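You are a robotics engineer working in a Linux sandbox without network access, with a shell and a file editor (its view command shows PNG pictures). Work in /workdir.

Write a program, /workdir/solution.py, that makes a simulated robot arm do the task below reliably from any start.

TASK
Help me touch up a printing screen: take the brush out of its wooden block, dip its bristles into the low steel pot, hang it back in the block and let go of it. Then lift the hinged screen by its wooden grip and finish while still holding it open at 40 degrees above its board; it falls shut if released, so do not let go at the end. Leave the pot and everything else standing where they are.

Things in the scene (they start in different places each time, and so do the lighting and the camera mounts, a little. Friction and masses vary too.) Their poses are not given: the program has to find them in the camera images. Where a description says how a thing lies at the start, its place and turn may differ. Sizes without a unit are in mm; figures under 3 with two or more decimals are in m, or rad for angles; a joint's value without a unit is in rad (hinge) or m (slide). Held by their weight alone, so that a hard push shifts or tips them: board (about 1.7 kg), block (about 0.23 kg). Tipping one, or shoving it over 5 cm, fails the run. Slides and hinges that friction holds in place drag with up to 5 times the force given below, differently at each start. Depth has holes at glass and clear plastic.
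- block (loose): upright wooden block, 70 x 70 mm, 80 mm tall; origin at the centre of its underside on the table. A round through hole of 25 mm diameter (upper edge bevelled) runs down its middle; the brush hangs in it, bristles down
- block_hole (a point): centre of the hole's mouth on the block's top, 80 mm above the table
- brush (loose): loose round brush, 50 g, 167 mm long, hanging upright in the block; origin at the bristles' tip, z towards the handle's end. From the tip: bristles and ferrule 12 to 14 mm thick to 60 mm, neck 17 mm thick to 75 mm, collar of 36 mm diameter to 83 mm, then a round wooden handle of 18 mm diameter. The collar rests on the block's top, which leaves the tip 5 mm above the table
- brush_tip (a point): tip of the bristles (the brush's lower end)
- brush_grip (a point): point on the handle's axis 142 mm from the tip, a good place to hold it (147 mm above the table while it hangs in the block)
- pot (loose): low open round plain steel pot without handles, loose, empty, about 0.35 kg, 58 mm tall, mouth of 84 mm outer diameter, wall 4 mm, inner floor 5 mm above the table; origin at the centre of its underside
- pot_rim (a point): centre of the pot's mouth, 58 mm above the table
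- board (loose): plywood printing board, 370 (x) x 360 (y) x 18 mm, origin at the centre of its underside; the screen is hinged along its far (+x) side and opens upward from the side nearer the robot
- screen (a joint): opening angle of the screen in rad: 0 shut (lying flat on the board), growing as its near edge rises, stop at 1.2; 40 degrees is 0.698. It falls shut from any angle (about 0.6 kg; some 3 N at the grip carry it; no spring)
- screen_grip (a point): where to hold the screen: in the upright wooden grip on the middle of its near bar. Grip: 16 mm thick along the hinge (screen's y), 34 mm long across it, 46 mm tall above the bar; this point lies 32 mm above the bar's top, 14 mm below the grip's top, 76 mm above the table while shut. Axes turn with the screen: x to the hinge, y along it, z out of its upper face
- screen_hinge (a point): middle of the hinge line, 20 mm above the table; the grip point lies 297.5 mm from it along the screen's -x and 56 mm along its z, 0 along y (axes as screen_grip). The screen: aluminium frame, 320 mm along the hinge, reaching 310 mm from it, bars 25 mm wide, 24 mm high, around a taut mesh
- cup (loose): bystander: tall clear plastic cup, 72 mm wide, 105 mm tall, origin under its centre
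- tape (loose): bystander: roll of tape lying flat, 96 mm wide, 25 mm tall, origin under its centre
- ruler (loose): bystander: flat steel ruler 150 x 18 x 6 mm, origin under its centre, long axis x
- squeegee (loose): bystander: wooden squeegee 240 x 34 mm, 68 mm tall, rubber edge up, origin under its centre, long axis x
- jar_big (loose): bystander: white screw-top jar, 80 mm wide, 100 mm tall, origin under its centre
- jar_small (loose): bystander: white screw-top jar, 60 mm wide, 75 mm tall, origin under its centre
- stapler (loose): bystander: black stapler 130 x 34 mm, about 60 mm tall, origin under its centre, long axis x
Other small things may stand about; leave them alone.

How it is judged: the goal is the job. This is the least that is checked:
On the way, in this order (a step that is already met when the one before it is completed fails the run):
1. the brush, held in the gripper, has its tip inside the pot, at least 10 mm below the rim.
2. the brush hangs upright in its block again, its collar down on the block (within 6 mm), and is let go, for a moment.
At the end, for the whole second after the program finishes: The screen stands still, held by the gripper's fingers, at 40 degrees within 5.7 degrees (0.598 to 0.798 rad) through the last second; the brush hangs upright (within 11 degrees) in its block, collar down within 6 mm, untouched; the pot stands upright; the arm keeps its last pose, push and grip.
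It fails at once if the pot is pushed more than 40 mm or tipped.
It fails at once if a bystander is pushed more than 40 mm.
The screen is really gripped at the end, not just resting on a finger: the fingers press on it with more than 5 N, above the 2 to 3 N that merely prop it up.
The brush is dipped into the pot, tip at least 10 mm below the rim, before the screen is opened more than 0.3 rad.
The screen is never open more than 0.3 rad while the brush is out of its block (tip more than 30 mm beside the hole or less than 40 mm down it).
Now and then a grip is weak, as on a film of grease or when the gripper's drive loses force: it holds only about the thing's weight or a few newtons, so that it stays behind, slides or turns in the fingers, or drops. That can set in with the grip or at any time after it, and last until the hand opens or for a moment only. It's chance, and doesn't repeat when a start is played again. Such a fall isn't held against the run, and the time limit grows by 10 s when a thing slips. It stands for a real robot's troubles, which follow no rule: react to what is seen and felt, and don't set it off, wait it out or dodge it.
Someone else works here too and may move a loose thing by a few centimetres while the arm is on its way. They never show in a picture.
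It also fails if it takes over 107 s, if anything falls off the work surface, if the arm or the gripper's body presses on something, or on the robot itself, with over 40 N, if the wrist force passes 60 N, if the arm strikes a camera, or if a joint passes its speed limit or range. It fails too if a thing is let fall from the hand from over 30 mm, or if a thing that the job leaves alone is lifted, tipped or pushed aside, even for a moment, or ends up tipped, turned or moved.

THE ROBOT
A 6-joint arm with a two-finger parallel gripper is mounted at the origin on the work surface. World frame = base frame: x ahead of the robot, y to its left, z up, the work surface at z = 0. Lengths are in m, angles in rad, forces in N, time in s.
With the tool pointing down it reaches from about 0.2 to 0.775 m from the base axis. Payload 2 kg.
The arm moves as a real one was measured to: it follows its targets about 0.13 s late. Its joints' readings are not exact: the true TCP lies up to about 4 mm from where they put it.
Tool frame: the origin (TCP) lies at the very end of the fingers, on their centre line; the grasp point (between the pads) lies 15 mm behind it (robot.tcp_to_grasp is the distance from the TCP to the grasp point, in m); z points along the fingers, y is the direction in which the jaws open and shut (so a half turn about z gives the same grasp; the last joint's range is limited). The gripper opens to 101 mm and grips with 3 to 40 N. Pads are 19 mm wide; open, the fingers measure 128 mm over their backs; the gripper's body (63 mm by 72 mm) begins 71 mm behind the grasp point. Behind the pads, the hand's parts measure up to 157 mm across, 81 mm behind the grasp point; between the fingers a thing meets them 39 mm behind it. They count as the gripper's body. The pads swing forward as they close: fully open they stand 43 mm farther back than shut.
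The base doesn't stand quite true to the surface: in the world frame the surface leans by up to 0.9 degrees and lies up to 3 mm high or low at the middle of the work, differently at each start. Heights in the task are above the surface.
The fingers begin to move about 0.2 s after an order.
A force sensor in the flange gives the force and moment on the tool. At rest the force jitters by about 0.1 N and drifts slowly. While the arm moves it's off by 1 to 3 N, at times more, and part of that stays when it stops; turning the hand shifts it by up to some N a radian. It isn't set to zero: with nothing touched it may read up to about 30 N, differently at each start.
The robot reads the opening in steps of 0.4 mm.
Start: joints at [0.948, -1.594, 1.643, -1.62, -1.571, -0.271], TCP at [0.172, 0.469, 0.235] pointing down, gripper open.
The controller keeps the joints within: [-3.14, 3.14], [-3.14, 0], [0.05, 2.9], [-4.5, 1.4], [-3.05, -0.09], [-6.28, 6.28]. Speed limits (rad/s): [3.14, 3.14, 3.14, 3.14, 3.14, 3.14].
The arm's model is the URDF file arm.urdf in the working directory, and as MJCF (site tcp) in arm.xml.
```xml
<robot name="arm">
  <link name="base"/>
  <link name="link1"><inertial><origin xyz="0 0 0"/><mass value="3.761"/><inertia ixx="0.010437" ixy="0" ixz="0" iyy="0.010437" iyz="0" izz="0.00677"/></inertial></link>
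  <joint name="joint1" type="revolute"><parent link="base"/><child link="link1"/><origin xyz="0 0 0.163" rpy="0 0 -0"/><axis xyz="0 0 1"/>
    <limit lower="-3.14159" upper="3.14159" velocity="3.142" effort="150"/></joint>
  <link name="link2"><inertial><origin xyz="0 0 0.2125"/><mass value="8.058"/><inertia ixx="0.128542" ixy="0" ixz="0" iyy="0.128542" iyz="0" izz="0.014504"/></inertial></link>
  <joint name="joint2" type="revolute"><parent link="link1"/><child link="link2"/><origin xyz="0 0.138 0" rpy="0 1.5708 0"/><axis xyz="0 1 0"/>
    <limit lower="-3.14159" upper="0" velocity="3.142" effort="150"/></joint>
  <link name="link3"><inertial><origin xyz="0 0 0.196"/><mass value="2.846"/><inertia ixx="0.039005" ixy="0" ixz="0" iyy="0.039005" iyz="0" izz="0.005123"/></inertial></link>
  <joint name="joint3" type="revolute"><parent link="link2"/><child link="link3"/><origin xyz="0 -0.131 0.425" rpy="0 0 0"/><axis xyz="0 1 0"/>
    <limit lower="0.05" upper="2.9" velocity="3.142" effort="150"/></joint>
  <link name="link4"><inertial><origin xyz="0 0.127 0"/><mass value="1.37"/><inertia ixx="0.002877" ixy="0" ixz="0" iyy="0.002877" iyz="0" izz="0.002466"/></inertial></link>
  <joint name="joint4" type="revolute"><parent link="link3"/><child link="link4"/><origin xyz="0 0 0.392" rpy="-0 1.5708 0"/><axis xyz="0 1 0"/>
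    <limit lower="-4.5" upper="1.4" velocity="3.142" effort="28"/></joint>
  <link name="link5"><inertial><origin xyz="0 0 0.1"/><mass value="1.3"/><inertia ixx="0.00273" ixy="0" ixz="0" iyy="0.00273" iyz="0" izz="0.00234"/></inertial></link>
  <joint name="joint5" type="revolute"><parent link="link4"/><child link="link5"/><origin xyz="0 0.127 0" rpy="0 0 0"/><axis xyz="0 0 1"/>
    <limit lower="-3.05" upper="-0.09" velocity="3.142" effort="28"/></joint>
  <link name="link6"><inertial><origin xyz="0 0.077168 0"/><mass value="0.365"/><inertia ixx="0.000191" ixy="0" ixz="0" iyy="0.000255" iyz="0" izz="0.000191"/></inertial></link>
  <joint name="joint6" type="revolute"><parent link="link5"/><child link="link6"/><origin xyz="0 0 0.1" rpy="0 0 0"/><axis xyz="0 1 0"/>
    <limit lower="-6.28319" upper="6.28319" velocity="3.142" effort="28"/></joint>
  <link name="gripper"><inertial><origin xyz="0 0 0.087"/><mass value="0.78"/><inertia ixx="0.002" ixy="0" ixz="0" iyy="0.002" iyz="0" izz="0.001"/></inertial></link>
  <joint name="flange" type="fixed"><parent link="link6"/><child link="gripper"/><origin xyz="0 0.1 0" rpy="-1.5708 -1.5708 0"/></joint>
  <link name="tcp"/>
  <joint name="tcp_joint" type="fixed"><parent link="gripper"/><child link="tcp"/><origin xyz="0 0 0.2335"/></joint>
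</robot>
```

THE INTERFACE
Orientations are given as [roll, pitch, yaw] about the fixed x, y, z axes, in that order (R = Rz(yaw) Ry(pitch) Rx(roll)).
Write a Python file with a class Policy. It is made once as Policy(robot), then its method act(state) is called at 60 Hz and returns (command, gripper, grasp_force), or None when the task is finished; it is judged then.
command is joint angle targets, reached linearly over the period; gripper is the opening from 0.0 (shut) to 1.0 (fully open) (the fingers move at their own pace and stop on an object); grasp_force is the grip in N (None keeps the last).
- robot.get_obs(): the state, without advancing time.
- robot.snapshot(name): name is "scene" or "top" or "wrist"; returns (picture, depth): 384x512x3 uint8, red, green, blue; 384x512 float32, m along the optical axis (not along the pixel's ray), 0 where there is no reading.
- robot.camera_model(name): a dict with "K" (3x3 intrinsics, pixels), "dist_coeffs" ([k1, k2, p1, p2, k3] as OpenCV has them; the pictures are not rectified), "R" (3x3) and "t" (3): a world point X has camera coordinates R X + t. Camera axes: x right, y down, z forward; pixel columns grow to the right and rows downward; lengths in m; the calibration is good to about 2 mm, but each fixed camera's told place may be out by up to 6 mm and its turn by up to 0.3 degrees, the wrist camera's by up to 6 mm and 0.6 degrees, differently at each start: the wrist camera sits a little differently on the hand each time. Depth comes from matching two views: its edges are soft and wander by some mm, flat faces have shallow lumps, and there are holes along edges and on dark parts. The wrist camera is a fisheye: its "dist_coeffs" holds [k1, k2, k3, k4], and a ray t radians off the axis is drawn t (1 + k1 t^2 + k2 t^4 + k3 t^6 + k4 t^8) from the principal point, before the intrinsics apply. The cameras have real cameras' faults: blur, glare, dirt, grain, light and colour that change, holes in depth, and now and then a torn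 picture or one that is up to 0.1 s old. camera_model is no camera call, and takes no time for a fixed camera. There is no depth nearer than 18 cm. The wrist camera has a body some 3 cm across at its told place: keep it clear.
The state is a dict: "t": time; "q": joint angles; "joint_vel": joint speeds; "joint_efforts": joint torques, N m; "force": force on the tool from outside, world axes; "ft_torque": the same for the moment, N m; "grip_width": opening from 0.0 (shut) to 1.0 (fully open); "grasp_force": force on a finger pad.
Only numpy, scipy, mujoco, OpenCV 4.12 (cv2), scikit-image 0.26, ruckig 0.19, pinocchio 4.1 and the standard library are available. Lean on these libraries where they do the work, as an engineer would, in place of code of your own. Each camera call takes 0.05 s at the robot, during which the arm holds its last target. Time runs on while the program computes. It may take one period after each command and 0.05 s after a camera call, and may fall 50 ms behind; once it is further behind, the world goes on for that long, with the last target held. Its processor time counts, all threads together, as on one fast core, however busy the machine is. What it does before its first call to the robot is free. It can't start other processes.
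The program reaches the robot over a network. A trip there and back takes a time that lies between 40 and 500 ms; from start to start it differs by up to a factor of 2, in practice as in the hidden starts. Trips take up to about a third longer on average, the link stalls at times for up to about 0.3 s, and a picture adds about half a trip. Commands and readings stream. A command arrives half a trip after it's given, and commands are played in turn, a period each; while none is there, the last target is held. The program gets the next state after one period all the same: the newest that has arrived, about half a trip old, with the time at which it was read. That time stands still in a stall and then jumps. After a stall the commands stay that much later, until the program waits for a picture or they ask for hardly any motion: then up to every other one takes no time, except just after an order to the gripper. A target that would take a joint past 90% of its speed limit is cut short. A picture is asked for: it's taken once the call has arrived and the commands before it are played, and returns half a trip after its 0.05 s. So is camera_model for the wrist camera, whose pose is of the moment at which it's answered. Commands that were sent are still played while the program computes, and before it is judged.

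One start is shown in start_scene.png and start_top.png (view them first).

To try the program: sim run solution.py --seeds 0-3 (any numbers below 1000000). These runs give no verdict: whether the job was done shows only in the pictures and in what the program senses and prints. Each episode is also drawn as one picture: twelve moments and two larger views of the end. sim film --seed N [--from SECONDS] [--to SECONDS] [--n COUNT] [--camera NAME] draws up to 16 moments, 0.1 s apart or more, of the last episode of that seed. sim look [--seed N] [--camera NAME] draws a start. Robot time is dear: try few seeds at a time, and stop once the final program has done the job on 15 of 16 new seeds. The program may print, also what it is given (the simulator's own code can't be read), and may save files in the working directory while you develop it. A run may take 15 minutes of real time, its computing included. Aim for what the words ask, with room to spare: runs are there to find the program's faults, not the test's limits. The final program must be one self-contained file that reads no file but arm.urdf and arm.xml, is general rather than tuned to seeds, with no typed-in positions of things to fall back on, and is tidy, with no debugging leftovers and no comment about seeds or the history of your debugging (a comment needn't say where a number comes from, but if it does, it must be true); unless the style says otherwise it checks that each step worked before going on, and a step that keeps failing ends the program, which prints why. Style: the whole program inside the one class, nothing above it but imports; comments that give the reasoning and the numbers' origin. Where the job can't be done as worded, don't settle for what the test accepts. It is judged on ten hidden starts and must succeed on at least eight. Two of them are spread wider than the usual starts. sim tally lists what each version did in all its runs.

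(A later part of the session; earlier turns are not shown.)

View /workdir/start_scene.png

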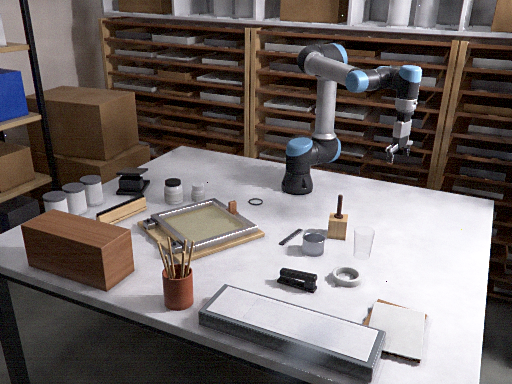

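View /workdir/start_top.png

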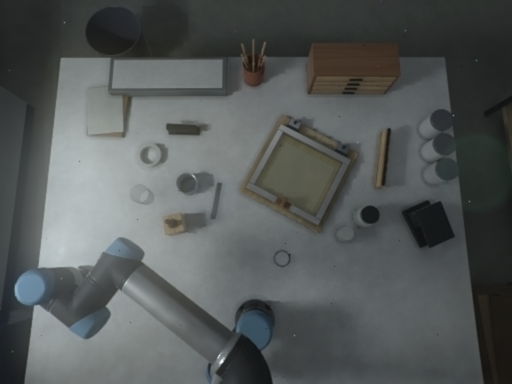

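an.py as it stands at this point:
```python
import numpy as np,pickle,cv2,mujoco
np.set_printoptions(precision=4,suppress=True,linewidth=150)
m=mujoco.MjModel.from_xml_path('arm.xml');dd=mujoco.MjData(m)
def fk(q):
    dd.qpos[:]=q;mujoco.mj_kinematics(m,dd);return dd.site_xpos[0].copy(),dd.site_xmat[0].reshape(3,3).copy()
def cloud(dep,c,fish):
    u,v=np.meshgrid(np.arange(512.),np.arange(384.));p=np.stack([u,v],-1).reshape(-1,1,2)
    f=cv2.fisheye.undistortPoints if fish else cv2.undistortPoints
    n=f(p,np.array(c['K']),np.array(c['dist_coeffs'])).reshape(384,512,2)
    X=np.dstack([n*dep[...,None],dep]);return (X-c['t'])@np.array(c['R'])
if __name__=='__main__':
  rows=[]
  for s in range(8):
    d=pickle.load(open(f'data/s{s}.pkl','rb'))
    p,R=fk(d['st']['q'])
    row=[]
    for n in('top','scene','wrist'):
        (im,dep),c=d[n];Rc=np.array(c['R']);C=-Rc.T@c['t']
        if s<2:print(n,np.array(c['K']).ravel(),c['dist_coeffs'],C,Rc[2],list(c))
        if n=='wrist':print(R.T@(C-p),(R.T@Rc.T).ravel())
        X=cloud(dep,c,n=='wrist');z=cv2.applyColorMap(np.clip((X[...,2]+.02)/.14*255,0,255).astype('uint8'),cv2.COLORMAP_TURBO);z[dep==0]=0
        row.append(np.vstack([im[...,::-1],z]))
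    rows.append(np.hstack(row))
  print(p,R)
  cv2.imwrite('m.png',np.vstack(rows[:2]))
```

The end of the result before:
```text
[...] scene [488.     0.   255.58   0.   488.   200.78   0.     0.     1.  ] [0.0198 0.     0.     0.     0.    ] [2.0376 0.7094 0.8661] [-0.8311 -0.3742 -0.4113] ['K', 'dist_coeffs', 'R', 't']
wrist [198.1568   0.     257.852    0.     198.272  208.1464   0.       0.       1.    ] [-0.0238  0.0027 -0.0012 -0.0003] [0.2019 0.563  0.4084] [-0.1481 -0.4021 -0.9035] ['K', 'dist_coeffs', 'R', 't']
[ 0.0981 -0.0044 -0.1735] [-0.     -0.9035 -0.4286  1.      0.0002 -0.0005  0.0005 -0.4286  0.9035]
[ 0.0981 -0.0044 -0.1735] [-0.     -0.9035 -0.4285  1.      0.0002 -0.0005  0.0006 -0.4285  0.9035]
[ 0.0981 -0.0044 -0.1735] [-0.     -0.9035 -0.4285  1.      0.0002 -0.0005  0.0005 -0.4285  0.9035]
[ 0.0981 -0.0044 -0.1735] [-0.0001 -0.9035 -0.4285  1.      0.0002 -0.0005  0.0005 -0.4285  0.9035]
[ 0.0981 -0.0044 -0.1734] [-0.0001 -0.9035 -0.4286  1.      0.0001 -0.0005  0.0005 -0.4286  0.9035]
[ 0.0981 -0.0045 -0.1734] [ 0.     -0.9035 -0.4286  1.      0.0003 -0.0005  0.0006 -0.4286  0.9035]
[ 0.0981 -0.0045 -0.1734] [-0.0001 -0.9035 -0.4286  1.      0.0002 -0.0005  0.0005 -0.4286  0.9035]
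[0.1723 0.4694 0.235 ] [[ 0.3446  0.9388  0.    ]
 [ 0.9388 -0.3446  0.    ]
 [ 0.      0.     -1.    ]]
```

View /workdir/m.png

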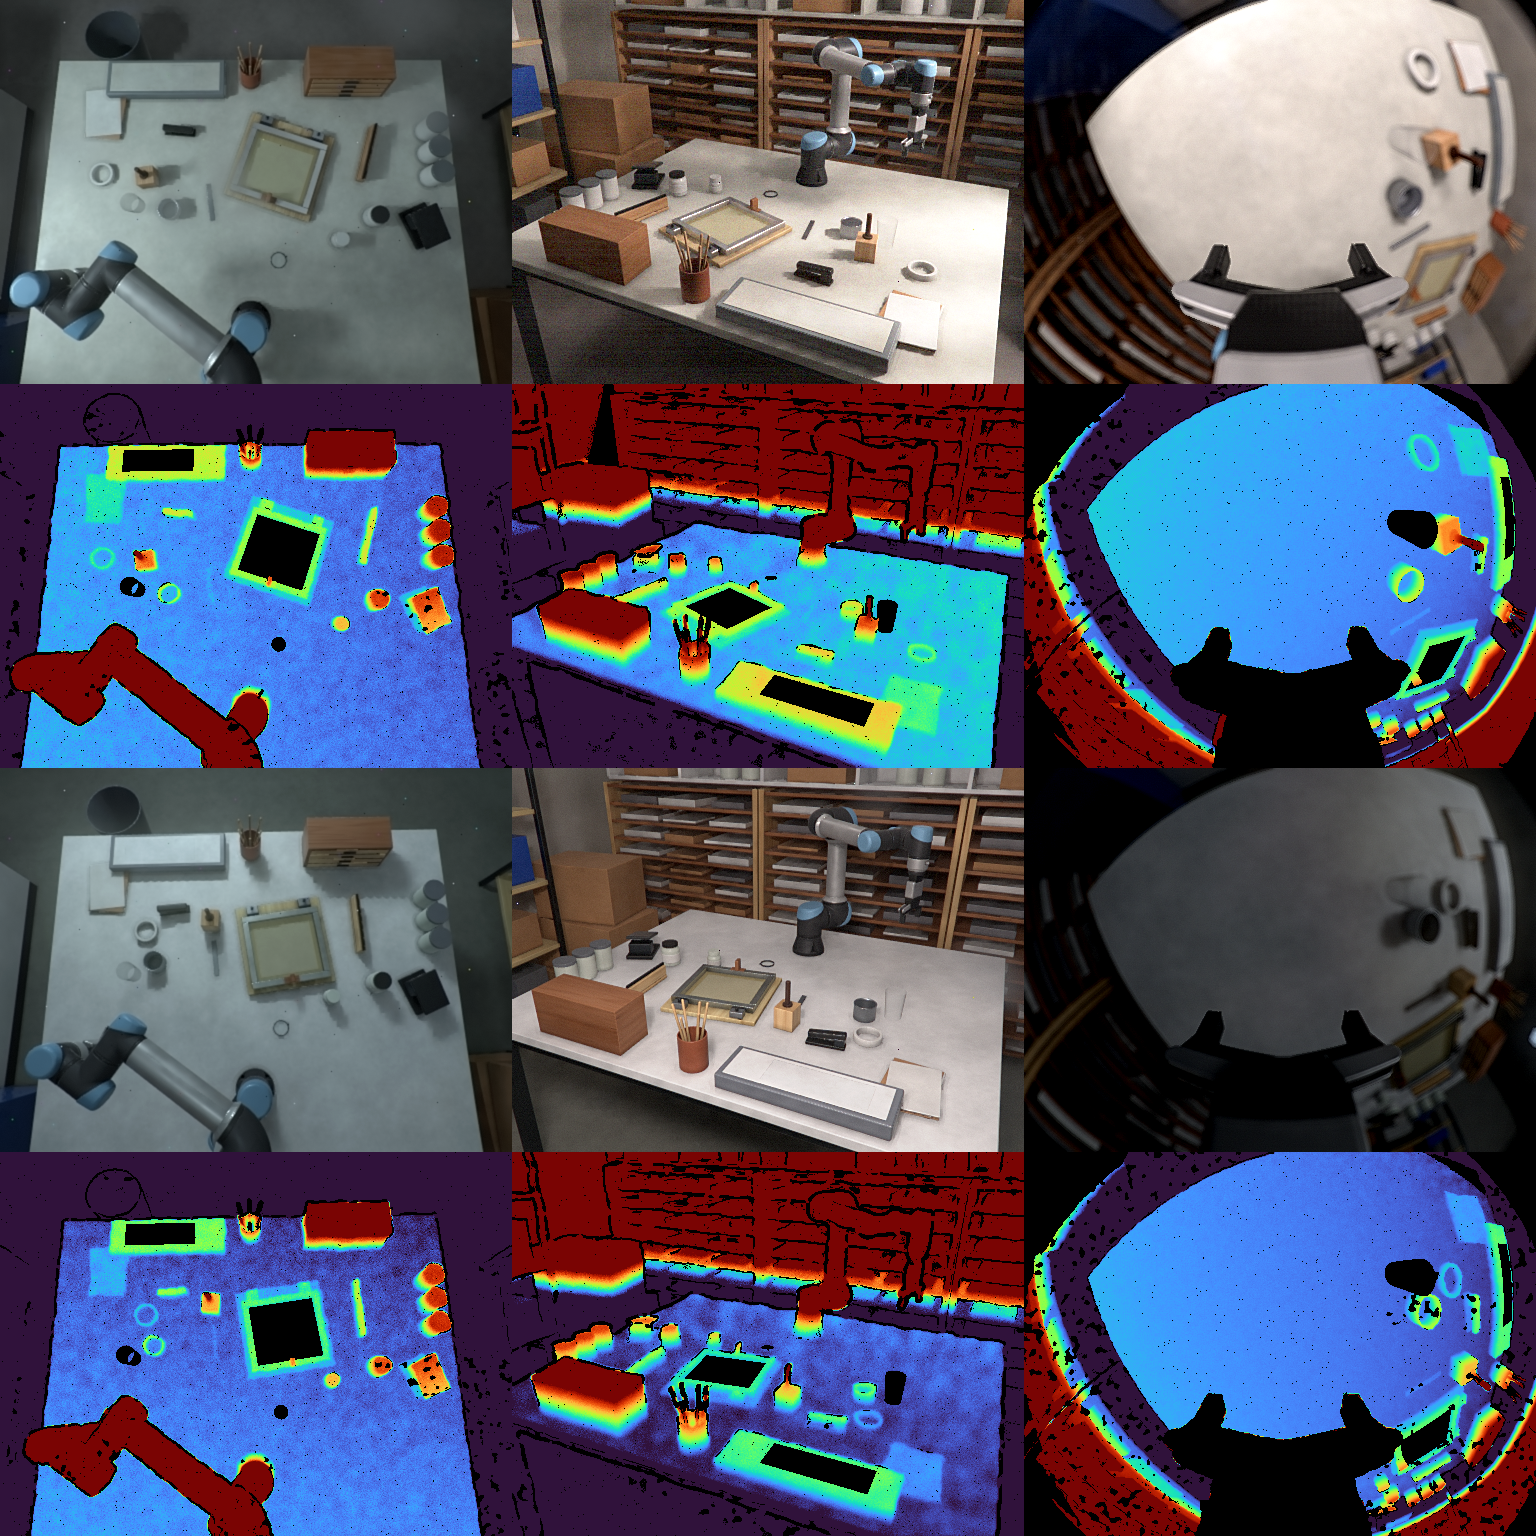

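```bash
cd /workdir; cat > an2.py <<'E'
from an import *
T=[]
for s in range(8):
    d=pickle.load(open(f'data/s{s}.pkl','rb'))
    for n in('top','scene','wrist'):
        (im,dep),c=d[n];X=cloud(dep,c,n=='wrist');ok=dep>0
        P=X[ok];Q=P[(abs(P[:,2])<.04)&(np.hypot(P[:,0],P[:,1])<.8)&(P[:,0]>0)][::5]
        A=np.c_[Q[:,:2]-[.5,0],np.ones(len(Q))];k=np.ones(len(Q),bool)
        for tol in(.015,.008,.005,.004,.004):
            w=np.linalg.lstsq(A[k],Q[k,2])[0];r=Q[:,2]-A@w;k=abs(r)<tol
        print(s,n,w,r[k].std())
        if n=='top':
            h=X[...,2]-(X[...,:2]-[.5,0])@w[:2]-w[2]
            z=cv2.applyColorMap(np.clip((h+.01)/.12*255,0,255).astype('uint8'),cv2.COLORMAP_TURBO);z[dep==0]=0
            T.append(cv2.resize(z[100:260,80:400],None,fx=3,fy=3,interpolation=0))
cv2.imwrite('m.png',np.vstack([np.hstack(T[i*2:i*2+2]) for i in range(4)]))
E
python an2.py
```

View /workdir/m.png

```text
0 top [-0.0006  0.0094  0.0033] 0.0020624545982376534
0 scene [-0.0038  0.0107  0.0115] 0.0021148041063702642
0 wrist [-0.0137  0.0139 -0.0024] 0.0009298222582653009
1 top [-0.0135  0.0044 -0.004 ] 0.002091369269876629
1 scene [-0.006   0.0007 -0.0083] 0.002090338803745419
1 wrist [-0.0202  0.0021 -0.0046] 0.0009230567338367875
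2 top [ 0.005   0.0109 -0.0003] 0.0020580426400147243
2 scene [ 0.0039  0.0143 -0.0084] 0.0021290866954987824
2 wrist [ 0.0034  0.0134 -0.0007] 0.0009172704105547131
3 top [0.0142 0.001  0.0023] 0.002087710522304982
3 scene [ 0.0174  0.002  -0.0021] 0.002107630289264807
3 wrist [ 0.0049  0.0078 -0.006 ] 0.0009158680212154131
4 top [-0.0112 -0.0023 -0.0037] 0.0021042118200730116
4 scene [-0.0109 -0.0041  0.009 ] 0.0021128872913679883
4 wrist [-0.017  -0.0001 -0.0064] 0.0009113772512951277
5 top [0.0001 0.0131 0.0025] 0.0020865534819652118
5 scene [-0.0017  0.0097  0.0035] 0.002161613056132433
5 wrist [-0.0032  0.0171 -0.0067] 0.0009267058371482437
6 top [-0.0102 -0.0018  0.0014] 0.002095462922185973
6 scene [-0.0073  0.0032  0.0031] 0.0021183000507205654
6 wrist [-0.0197  0.0052  0.0023] 0.0009071025173184927
7 top [0.01   0.0113 0.0024] 0.00209693368672419
7 scene [0.0066 0.0125 0.0039] 0.0021162099841875244
7 wrist [0.001  0.0106 0.0022] 0.0009223590675332641
```

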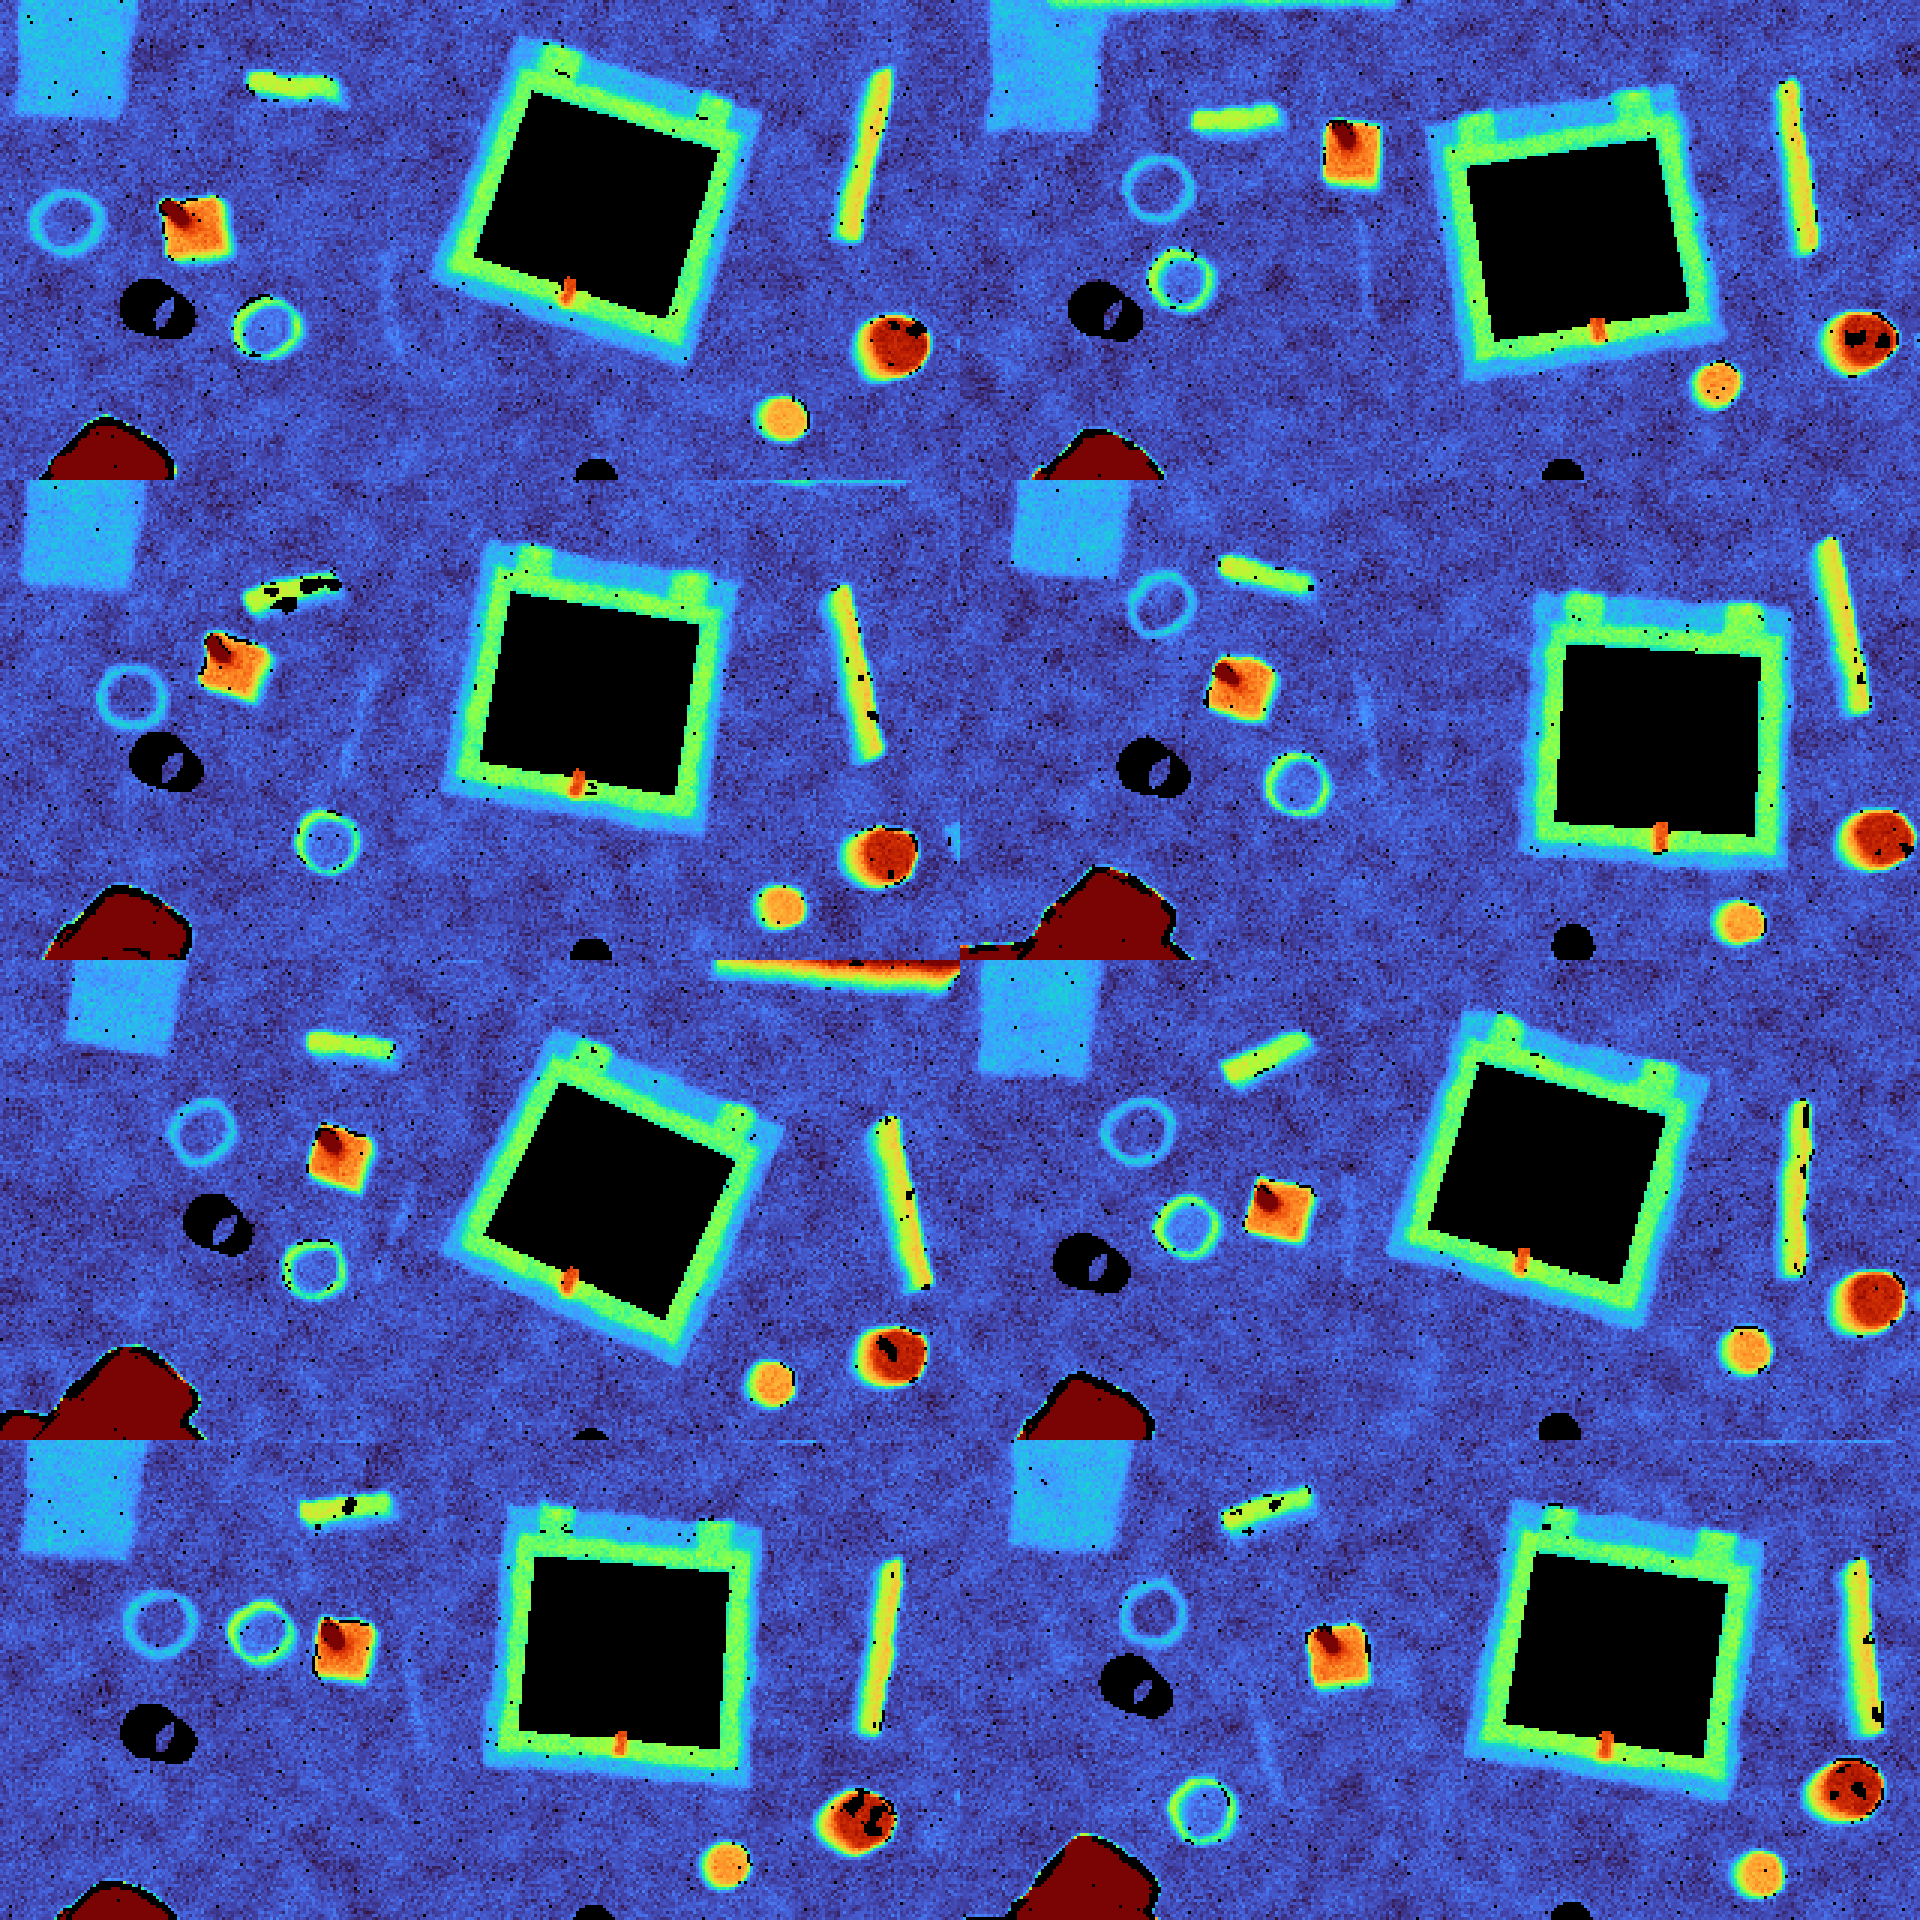

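```bash
cd /workdir; cat > core.py <<'E'
from types import SimpleNamespace
import cv2, mujoco, numpy as np, pickle, time
from scipy.spatial.transform import Rotation
class Policy:
    DT=1/60; CELL=.004; SPAN=.96
    def __init__(self, robot):
        self.robot=robot
        self.model=mujoco.MjModel.from_xml_path('arm.xml'); self.data=mujoco.MjData(self.model)
        self.rays={}; self.q=None; self.opening=1.; self.steps=self.job(); self.log=[]
    def act(self,state):
        self.state=state
        if self.q is None: self.q=np.array(state['q'])
        try: next(self.steps)
        except StopIteration:
            f='data/w_%d.pkl'%time.time_ns(); print(f); pickle.dump(self.log,open(f,'wb')); return None
        return self.q,self.opening,20
    def fk(self,q):
        self.data.qpos[:]=q; mujoco.mj_kinematics(self.model,self.data)
        return self.data.site_xpos[0].copy(), self.data.site_xmat[0].reshape(3,3).copy()
    def ik(self,p,R,q):
        q=q.copy(); J=np.zeros((6,6))
        for _ in range(40):
            a,A=self.fk(q); e=np.r_[p-a,cv2.Rodrigues(R@A.T)[0].ravel()]
            if abs(e).max()<2e-5: return q
            mujoco.mj_comPos(self.model,self.data); mujoco.mj_jacSite(self.model,self.data,J[:3],J[3:],0)
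            d=np.linalg.solve(J.T@J+1e-6*np.eye(6),J.T@e); q+=d*min(1,.4/abs(d).max())
        raise RuntimeError('ik')
    def down(self,yaw): return Rotation.from_euler('xyz',[np.pi,0,yaw]).as_matrix()
    def move(self,p,R):
        a,A=self.fk(self.q); w=Rotation.from_matrix(R@A.T).as_rotvec()
        T=max(.6,np.linalg.norm(p-a)/.25,np.linalg.norm(w)/1.1); n=int(T*60)
        for i in range(1,n+1):
            u=i/n;s=u**3*(10-15*u+6*u*u)
            self.q=self.ik(a+s*(p-a),cv2.Rodrigues(w*s)[0]@A,self.q); yield
        for i in range(18): yield
    def look(self,name,tag=''):
        im,dep=self.robot.snapshot(name); c=self.robot.camera_model(name)
        self.log.append(dict(tag=tag,name=name,im=im,dep=dep,c=c,q=self.q.copy(),st=self.robot.get_obs()))
        return self.view(name,dep,c)
    def view(self,name,dep,c):
        if name not in self.rays:
            p=np.dstack(np.meshgrid(np.arange(512.),np.arange(384.))).reshape(-1,1,2)
            f=cv2.fisheye.undistortPoints if name=='wrist' else cv2.undistortPoints
            n=f(p,np.array(c['K']),np.array(c['dist_coeffs'])).reshape(384,512,2); self.rays[name]=np.dstack([n,np.ones((384,512))])
        P=((self.rays[name]*dep[...,None])[dep>0]-c['t'])@np.array(c['R'])
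        P=P[(np.hypot(P[:,0],P[:,1])<.95)&(abs(P[:,2]-.1)<.15)]
        Q=P[abs(P[:,2])<.03][::10];A=np.c_[Q[:,:2],np.ones(len(Q))];k=np.ones(len(Q),bool)
        for tol in(.012,.007,.005,.004,.004):
            w=np.linalg.lstsq(A[k],Q[k,2])[0];k=abs(Q[:,2]-A@w)<tol
        P[:,2]-=P[:,:2]@w[:2]+w[2]
        return P
    def footprint(self,P,lo,hi):
        n=int(2*self.SPAN/self.CELL)+1; g=np.zeros((n,n),np.float32)
        ij=np.rint((P[(P[:,2]>lo)&(P[:,2]<hi),:2]+self.SPAN)/self.CELL).astype(int); g[ij[:,0],ij[:,1]]=1
        return cv2.morphologyEx(g,cv2.MORPH_CLOSE,np.ones((3,3)))
    def ring(self,g,a,b):
        n=int(b/self.CELL)+1; r=np.hypot(*np.mgrid[-n:n+1,-n:n+1])*self.CELL; k=((r>=a)&(r<=b)).astype('f4')
        return cv2.filter2D(g,-1,k/k.sum())
    def peak(self,s):
        ij=np.unravel_index(s.argmax(),s.shape); s2=s.copy(); s2[ij[0]-12:ij[0]+13,ij[1]-12:ij[1]+13]=0
        return np.array(ij)*self.CELL-self.SPAN,s[ij],s2.max()
    def survey(self,P):
        g=self.footprint(P,.065,.18); h=self.footprint(P,.115,.18)
        b=self.peak(self.ring(g,0,.036)-self.ring(g,.054,.066)+np.minimum(self.ring(h,0,.014),.3)-3*self.ring(h,.026,.05))
        g=self.footprint(P,.033,.066);h=self.footprint(P,.07,.25)
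        p=self.peak(self.ring(g,.035,.045)-self.ring(g,0,.027)-self.ring(g,.052,.06)-2*self.ring(h,0,.045))
        g=self.footprint(P,.033,.056); h=self.ring(self.footprint(P,.07,.1),0,.012)
        x,y=np.mgrid[-85:86,-85:86]*self.CELL; best=[]
        for yaw in np.radians(np.arange(-75,76,3)):
            u=x*np.cos(yaw)+y*np.sin(yaw)-.1425; v=-x*np.sin(yaw)+y*np.cos(yaw)
            d=np.maximum(abs(u)-.155,abs(v)-.16); k=((d<0)&(d>-.025)).astype('f4')
            best.append((*self.peak(cv2.filter2D(g,-1,k/k.sum())+.3*h),yaw))
        return b,p,max(best,key=lambda a:a[1])
    def job(self):
        b,p,s=self.survey(self.look('top')); print(b,p,s)
        az=np.arctan2(b[0][1],b[0][0])
        self.opening=.55
        for dy in(1.2,0,-1.2):
            yield from self.move(np.r_[b[0],.21],self.down(az+dy)); self.look('wrist','block')
        self.opening=.18
        yield from self.move(np.r_[p[0],.23],self.down(az)); self.look('wrist','pot')
        self.opening=.55
        yield from self.move(np.r_[s[0],.23],self.down(s[3])); self.look('wrist','scr')
        yield from self.move(np.r_[s[0],.125],self.down(s[3])); self.look('wrist','scr')
        self.log[0]['res']=(b,p,s)
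E
python - <<'E'
from core import *
np.set_printoptions(precision=3,suppress=True,legacy='1.25')
P=Policy(None)
for s in range(8):
    d=pickle.load(open(f'data/s{s}.pkl','rb'));(im,dep),c=d['top'];t=time.process_time()
    print(P.survey(P.view('top',dep,c)),time.process_time()-t)
E
```

```text
((array([0.56 , 0.416]), 1.247791, 0.9156626), (array([0.432, 0.32 ]), 0.53125, 0.33915228), (array([ 0.468, -0.072]), 1.1200297, 0.49856594, -0.3141592653589793)) 1.18983688
((array([0.66 , 0.176]), 1.2196786, 0.8577211), (array([0.5  , 0.408]), 0.58750004, 0.25822556), (array([ 0.412, -0.148]), 1.115347, 0.5246249, 0.15707963267948966)) 1.139339783
((array([0.612, 0.376]), 1.2236948, 0.9759036), (array([0.38 , 0.244]), 0.44375, 0.3854885), (array([ 0.456, -0.084]), 1.1343706, 0.49691123, -0.15707963267948966)) 1.122998827
((array([0.556, 0.336]), 1.2277108, 0.9518072), (array([0.432, 0.26 ]), 0.6, 0.17751436), (array([ 0.368, -0.216]), 1.1417638, 0.585872, -0.05235987755982989)) 0.9266114009999997
((array([0.58, 0.26]), 1.179518, 0.8875502), (array([0.428, 0.28 ]), 0.51875, 0.18811062), (array([ 0.436, -0.06 ]), 1.1246556, 0.58035326, -0.3665191429188092)) 0.878189581
((array([0.52 , 0.252]), 1.2116466, 0.9959839), (array([0.504, 0.384]), 0.56875, 0.21487072), (array([ 0.444, -0.056]), 1.076039, 0.57468283, -0.3141592653589793)) 0.8869885489999998
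((array([0.584, 0.22 ]), 1.2638555, 0.7951807), (array([0.612, 0.34 ]), 0.66185343, 0.2534483), (array([ 0.456, -0.14 ]), 1.0855609, 0.5132232, -0.10471975511965978)) 0.8897973559999999
((array([0.564, 0.204]), 1.2156626, 0.95582324), (array([0.356, 0.376]), 0.66875, 0.1994971), (array([ 0.448, -0.144]), 1.119343, 0.57302815, -0.15707963267948966)) 0.8949423900000006
```

```bash
cd /workdir; sim run core.py --seeds 0-2; cat > an3.py <<'E'
from an import *
import glob
rows=[]
for f in sorted(glob.glob('data/w_*.pkl')):
    L=pickle.load(open(f,'rb'));r=[]
    for e in L[1:]:
        X=cloud(e['dep'],e['c'],1);z=cv2.applyColorMap(np.clip((X[...,2]+.01)/.18*255,0,255).astype('uint8'),cv2.COLORMAP_TURBO);z[e['dep']==0]=0
        s=np.s_[110:270,178:338]
        r.append(cv2.resize(np.vstack([e['im'][...,::-1][s],z[s]]),None,fx=2,fy=2,interpolation=0))
    rows.append(np.hstack(r))
cv2.imwrite('m.png',np.vstack(rows))
E
python an3.py
```

View /workdir/m.png

```text
seed 0: ran (14.55 s, 0.62 s of it while the program computed)
  peaks (forces smoothed over 0.04 s; joint_speed as a share of its limit): {'wrist_N': 1.5, 'joint_speed': 0.66}
  printed:
    (array([0.56 , 0.416]), np.float32(1.247791), np.float32(0.9156626)) (array([0.432, 0.32 ]), np.float32(0.53125), np.float32(0.33915228)) (array([ 0.468, -0.072]), np.float32(1.1200297), np.float32(0.49856594), np.float64(-0.3141592653589793))
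    data/w_1799216959065603178.pkl
seed 1: ran (15.52 s, 0.68 s of it while the program computed)
  peaks (forces smoothed over 0.04 s; joint_speed as a share of its limit): {'wrist_N': 1.91, 'joint_speed': 0.63}
  printed:
    (array([0.66 , 0.176]), np.float32(1.2196786), np.float32(0.8577211)) (array([0.5  , 0.408]), np.float32(0.58750004), np.float32(0.25822556)) (array([ 0.412, -0.148]), np.float32(1.115347), np.float32(0.5246249), np.float64(0.15707963267948966))
    data/w_1799216960452498887.pkl
seed 2: ran (14.01 s, 0.61 s of it while the program computed)
  peaks (forces smoothed over 0.04 s; joint_speed as a share of its limit): {'wrist_N': 2.19, 'joint_speed': 0.68}; upsets: ['board was moved 19 mm at 12.1 s']
  printed:
    (array([0.612, 0.376]), np.float32(1.2236948), np.float32(0.9759036)) (array([0.38 , 0.244]), np.float32(0.44375), np.float32(0.3854885)) (array([ 0.456, -0.084]), np.float32(1.1343706), np.float32(0.49691123), np.float64(-0.15707963267948966))
    data/w_1799216957929911279.pkl
seed 0 drawn, picture: /workdir/pics/film_11_0.png
seed 1 drawn, picture: /workdir/pics/film_11_1.png
seed 2 drawn, picture: /workdir/pics/film_11_2.png
3 run
```

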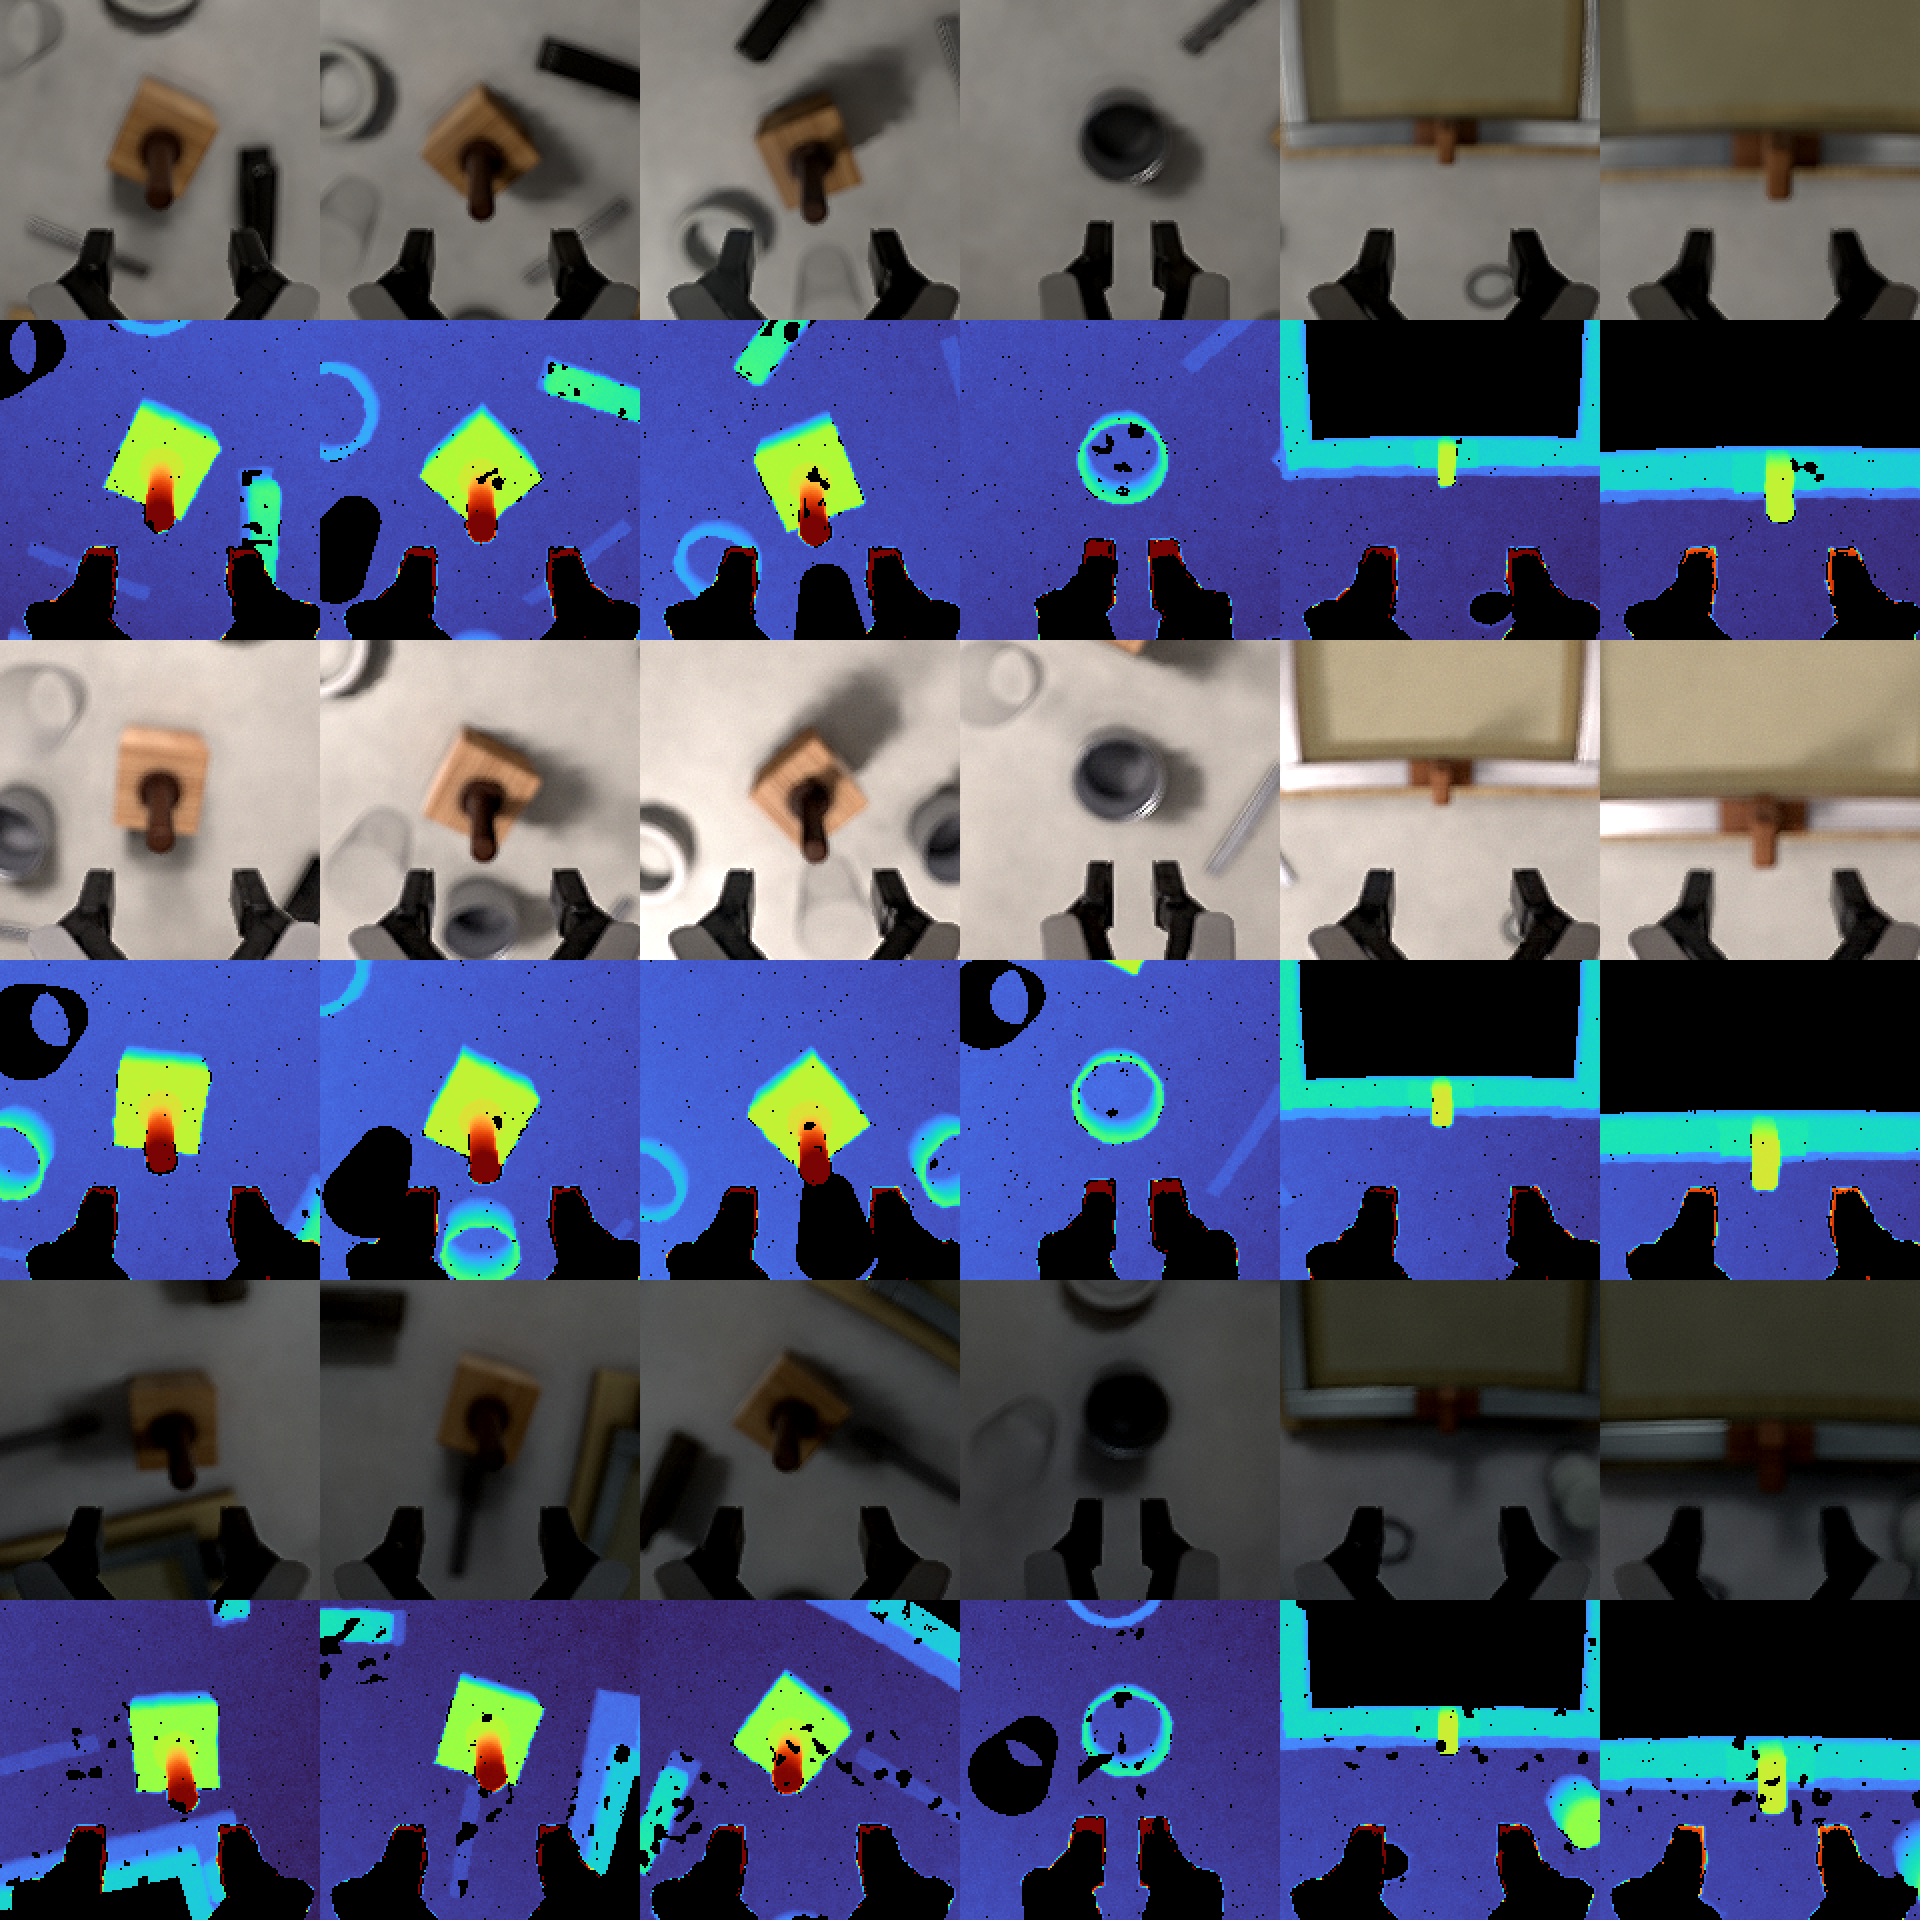

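```bash
cd /workdir; cat > an4.py <<'E'
from an import *
import glob
from scipy.optimize import least_squares
from scipy.special import expit
from scipy.spatial.transform import Rotation
def level(X,ok,C):
    Q=X[::3,::3][ok[::3,::3]];Q=Q[(abs(Q[:,2])<.03)&(np.linalg.norm(Q[:,:2]-C[:2],axis=1)<.4)]
    A=np.c_[Q[:,:2]-C[:2],np.ones(len(Q))];k=abs(Q[:,2]-np.median(Q[:,2]))<.012
    for tol in(.008,.005,.003,.0025,.0025):
        w=np.linalg.lstsq(A[k],Q[k,2])[0];k=abs(Q[:,2]-A@w)<tol
    R=Rotation.from_rotvec([-w[1],w[0],0]).as_matrix();C2=C-[0,0,w[2]]
    return (X-C)@R.T+C2,C2,w
def loc(xy,p):
    c,s=np.cos(p[2]),np.sin(p[2]);return (xy-p[:2])@np.array([[c,-s],[s,c]])
def slab(P,C,h,half,p0,off=(0,0),band=.015):
    P=P[P[:,2]<h+.005];xy=C[:2]+(P[:,:2]-C[:2])*((C[2]-h)/(C[2]-P[:,2]))[:,None]
    f=lambda xy,p:(abs(loc(xy,p)-off)-half).max(1)
    k=abs(f(xy,np.array(p0)))<band;xy=xy[k];on=P[k,2]>h-.006
    r=least_squares(lambda p:expit((p[3]-f(xy,p))/.0012)-on,[*p0,0],x_scale=[.001,.001,.02,.001])
    return r.x,(abs(r.fun)>.5).mean()
for f in sorted(glob.glob('data/w_*.pkl')):
    L=pickle.load(open(f,'rb'));b,p,s=L[0]['res'];A=[];B=[]
    for e in L[1:]:
        X=cloud(e['dep'],e['c'],1);ok=e['dep']>0;C=-np.array(e['c']['R']).T@e['c']['t']
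        X,C,w=level(X,ok,C);P=X[ok];tp,R=fk(e['st']['q'])
        print(e['tag'],'plane',w,'lag',(tp-fk(e['q'])[0])*1e3,end=' ')
        if e['tag']=='block':
            x,er=min((slab(P,C,.08,.035,[*b[0],y]) for y in(0,.52,1.05)),key=lambda a:a[1]);H=P[(abs(P[:,2]-.17)<.008)&(np.linalg.norm(P[:,:2]-x[:2],axis=1)<.02)]
            T=P[(abs(P[:,2]-.08)<.004)&(np.linalg.norm(P[:,:2]-x[:2],axis=1)<.03)]
            print(x,round(er,3),H.mean(0)-[*x[:2],0],np.median(T[:,2]))
            A.append(np.c_[np.eye(2),R[:2,:2]]);B.append(x[:2])
        elif e['tag']=='scr': print(slab(P,C,.044,[.155,.16],[*s[0],s[3]],(.1425,0),.025),slab(P,C,.09,[.017,.008],[*s[0],s[3]],band=.03))
        else:print()
    A=np.vstack(A);B=np.hstack(B);x=np.linalg.lstsq(A,B)[0];print(x,(A@x-B)*1e3)
E
python an4.py
```

```text
block plane [0.0071 0.0173 0.006 ] lag [ 0.0283 -0.0406  0.0165] [ 0.6055  0.371  -0.2628 -0.0005] 0.014 [0.0002 0.0009 0.1696] 0.07970327914064318
block plane [0.0047 0.0123 0.0056] lag [-0.0271  0.0341 -0.0036] [ 0.6018  0.3722  1.298  -0.0003] 0.009 [0.0013 0.0009 0.1696] 0.07969817322288447
block plane [-0.0006  0.0128  0.0036] lag [-0.0011 -0.0138 -0.0083] [ 0.602   0.3768 -0.2549 -0.0008] 0.012 [ 0.0004 -0.0006  0.1696] 0.07966097528820656
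pot plane [0.0048 0.0123 0.0037] lag [ 0.0274 -0.0041  0.0118] 
scr plane [ 0.0058  0.0099 -0.    ] lag [ 0.0052 -0.0013 -0.0044] (array([ 0.4443, -0.086 , -0.1529, -0.0032]), np.float64(0.10912727811527634)) (array([ 0.4504, -0.0873, -0.2119, -0.0012]), np.float64(0.009445100354191263))
scr plane [ 0.0057  0.0099 -0.0006] lag [-0.0071  0.0106  0.0049] (array([ 0.4633, -0.0942, -0.1515, -0.0022]), np.float64(0.037262103505843074)) (array([ 0.4666, -0.0945, -0.1216, -0.0006]), np.float64(0.0060886507549926935))
[ 0.6049  0.3745 -0.0037  0.0001] [ 0.1036 -0.1256 -0.024   0.2677 -0.0796 -0.142 ]
block plane [-0.0094  0.0097  0.0092] lag [0.0037 0.0097 0.0472] [ 0.5579  0.4121  1.7255 -0.0005] 0.022 [-0.0002  0.0015  0.1699] 0.08003224489346958
block plane [-0.0085  0.0206  0.0086] lag [-0.0053  0.0209  0.0017] [ 0.5547  0.4095  0.1584 -0.0004] 0.008 [0.0011 0.0005 0.17  ] 0.08010667836698698
block plane [0.002  0.0236 0.0069] lag [ 0.0074 -0.0312  0.0004] [ 0.5508  0.4119  0.1496 -0.0003] 0.011 [ 0.0011 -0.0005  0.1703] 0.08015625494512599
pot plane [-0.0086  0.0203  0.0078] lag [ 0.026  -0.0032 -0.0067] 
scr plane [0.004  0.0223 0.0038] lag [-0.0026 -0.0243 -0.0128] (array([ 0.4604, -0.0731, -0.3199, -0.0025]), np.float64(0.10313609038893315)) (array([ 0.4648, -0.0751, -0.2878, -0.0009]), np.float64(0.004936917169500823))
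scr plane [0.0043 0.0223 0.0037] lag [ 0.0095 -0.0296  0.0041] (array([ 0.462 , -0.0729, -0.3166, -0.0014]), np.float64(0.034868991266084406)) (array([ 0.4652, -0.0741, -0.3105, -0.0007]), np.float64(0.009779267951941882))
[ 0.5544  0.4134 -0.0022  0.0032] [ 0.1058  0.0556 -0.196   0.0229  0.0902 -0.0785]
block plane [-0.0146  0.0021 -0.0026] lag [-0.0076  0.0103 -0.0418] [ 0.6715  0.1708 -0.0324 -0.0005] 0.016 [0.0006 0.0022 0.1704] 0.08025760076481497
block plane [-0.0144  0.0076 -0.0039] lag [-0.0246 -0.0136 -0.0146] [ 0.6728  0.1745 -0.0232 -0.0005] 0.014 [0.0009 0.0007 0.1708] 0.08021024097355012
block plane [-0.0096  0.0093 -0.0041] lag [-0.0079 -0.0041 -0.0106] [ 0.6769  0.1749 -0.0397 -0.0005] 0.008 [ 0.0004 -0.001   0.1707] 0.08020475296389384
pot plane [-0.0171  0.0076 -0.0024] lag [-0.0139 -0.0063 -0.015 ] 
scr plane [-0.0113  0.0054 -0.0002] lag [-0.0167 -0.0358 -0.0003] (array([ 0.4183, -0.1508,  0.1537, -0.0021]), np.float64(0.07792305380222422)) (array([ 0.4223, -0.1502,  0.1621, -0.0007]), np.float64(0.010183299389002037))
scr plane [-0.011   0.0053 -0.0001] lag [ 0.0042 -0.0043 -0.0201] (array([ 0.419 , -0.1504,  0.1535, -0.0011]), np.float64(0.017487633247404724)) (array([ 0.4215, -0.1499,  0.2125, -0.0006]), np.float64(0.005888650963597431))
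[ 0.675   0.1718 -0.0014 -0.0033] [ 0.051  -0.055  -0.0182  0.1225 -0.0328 -0.0675]
```

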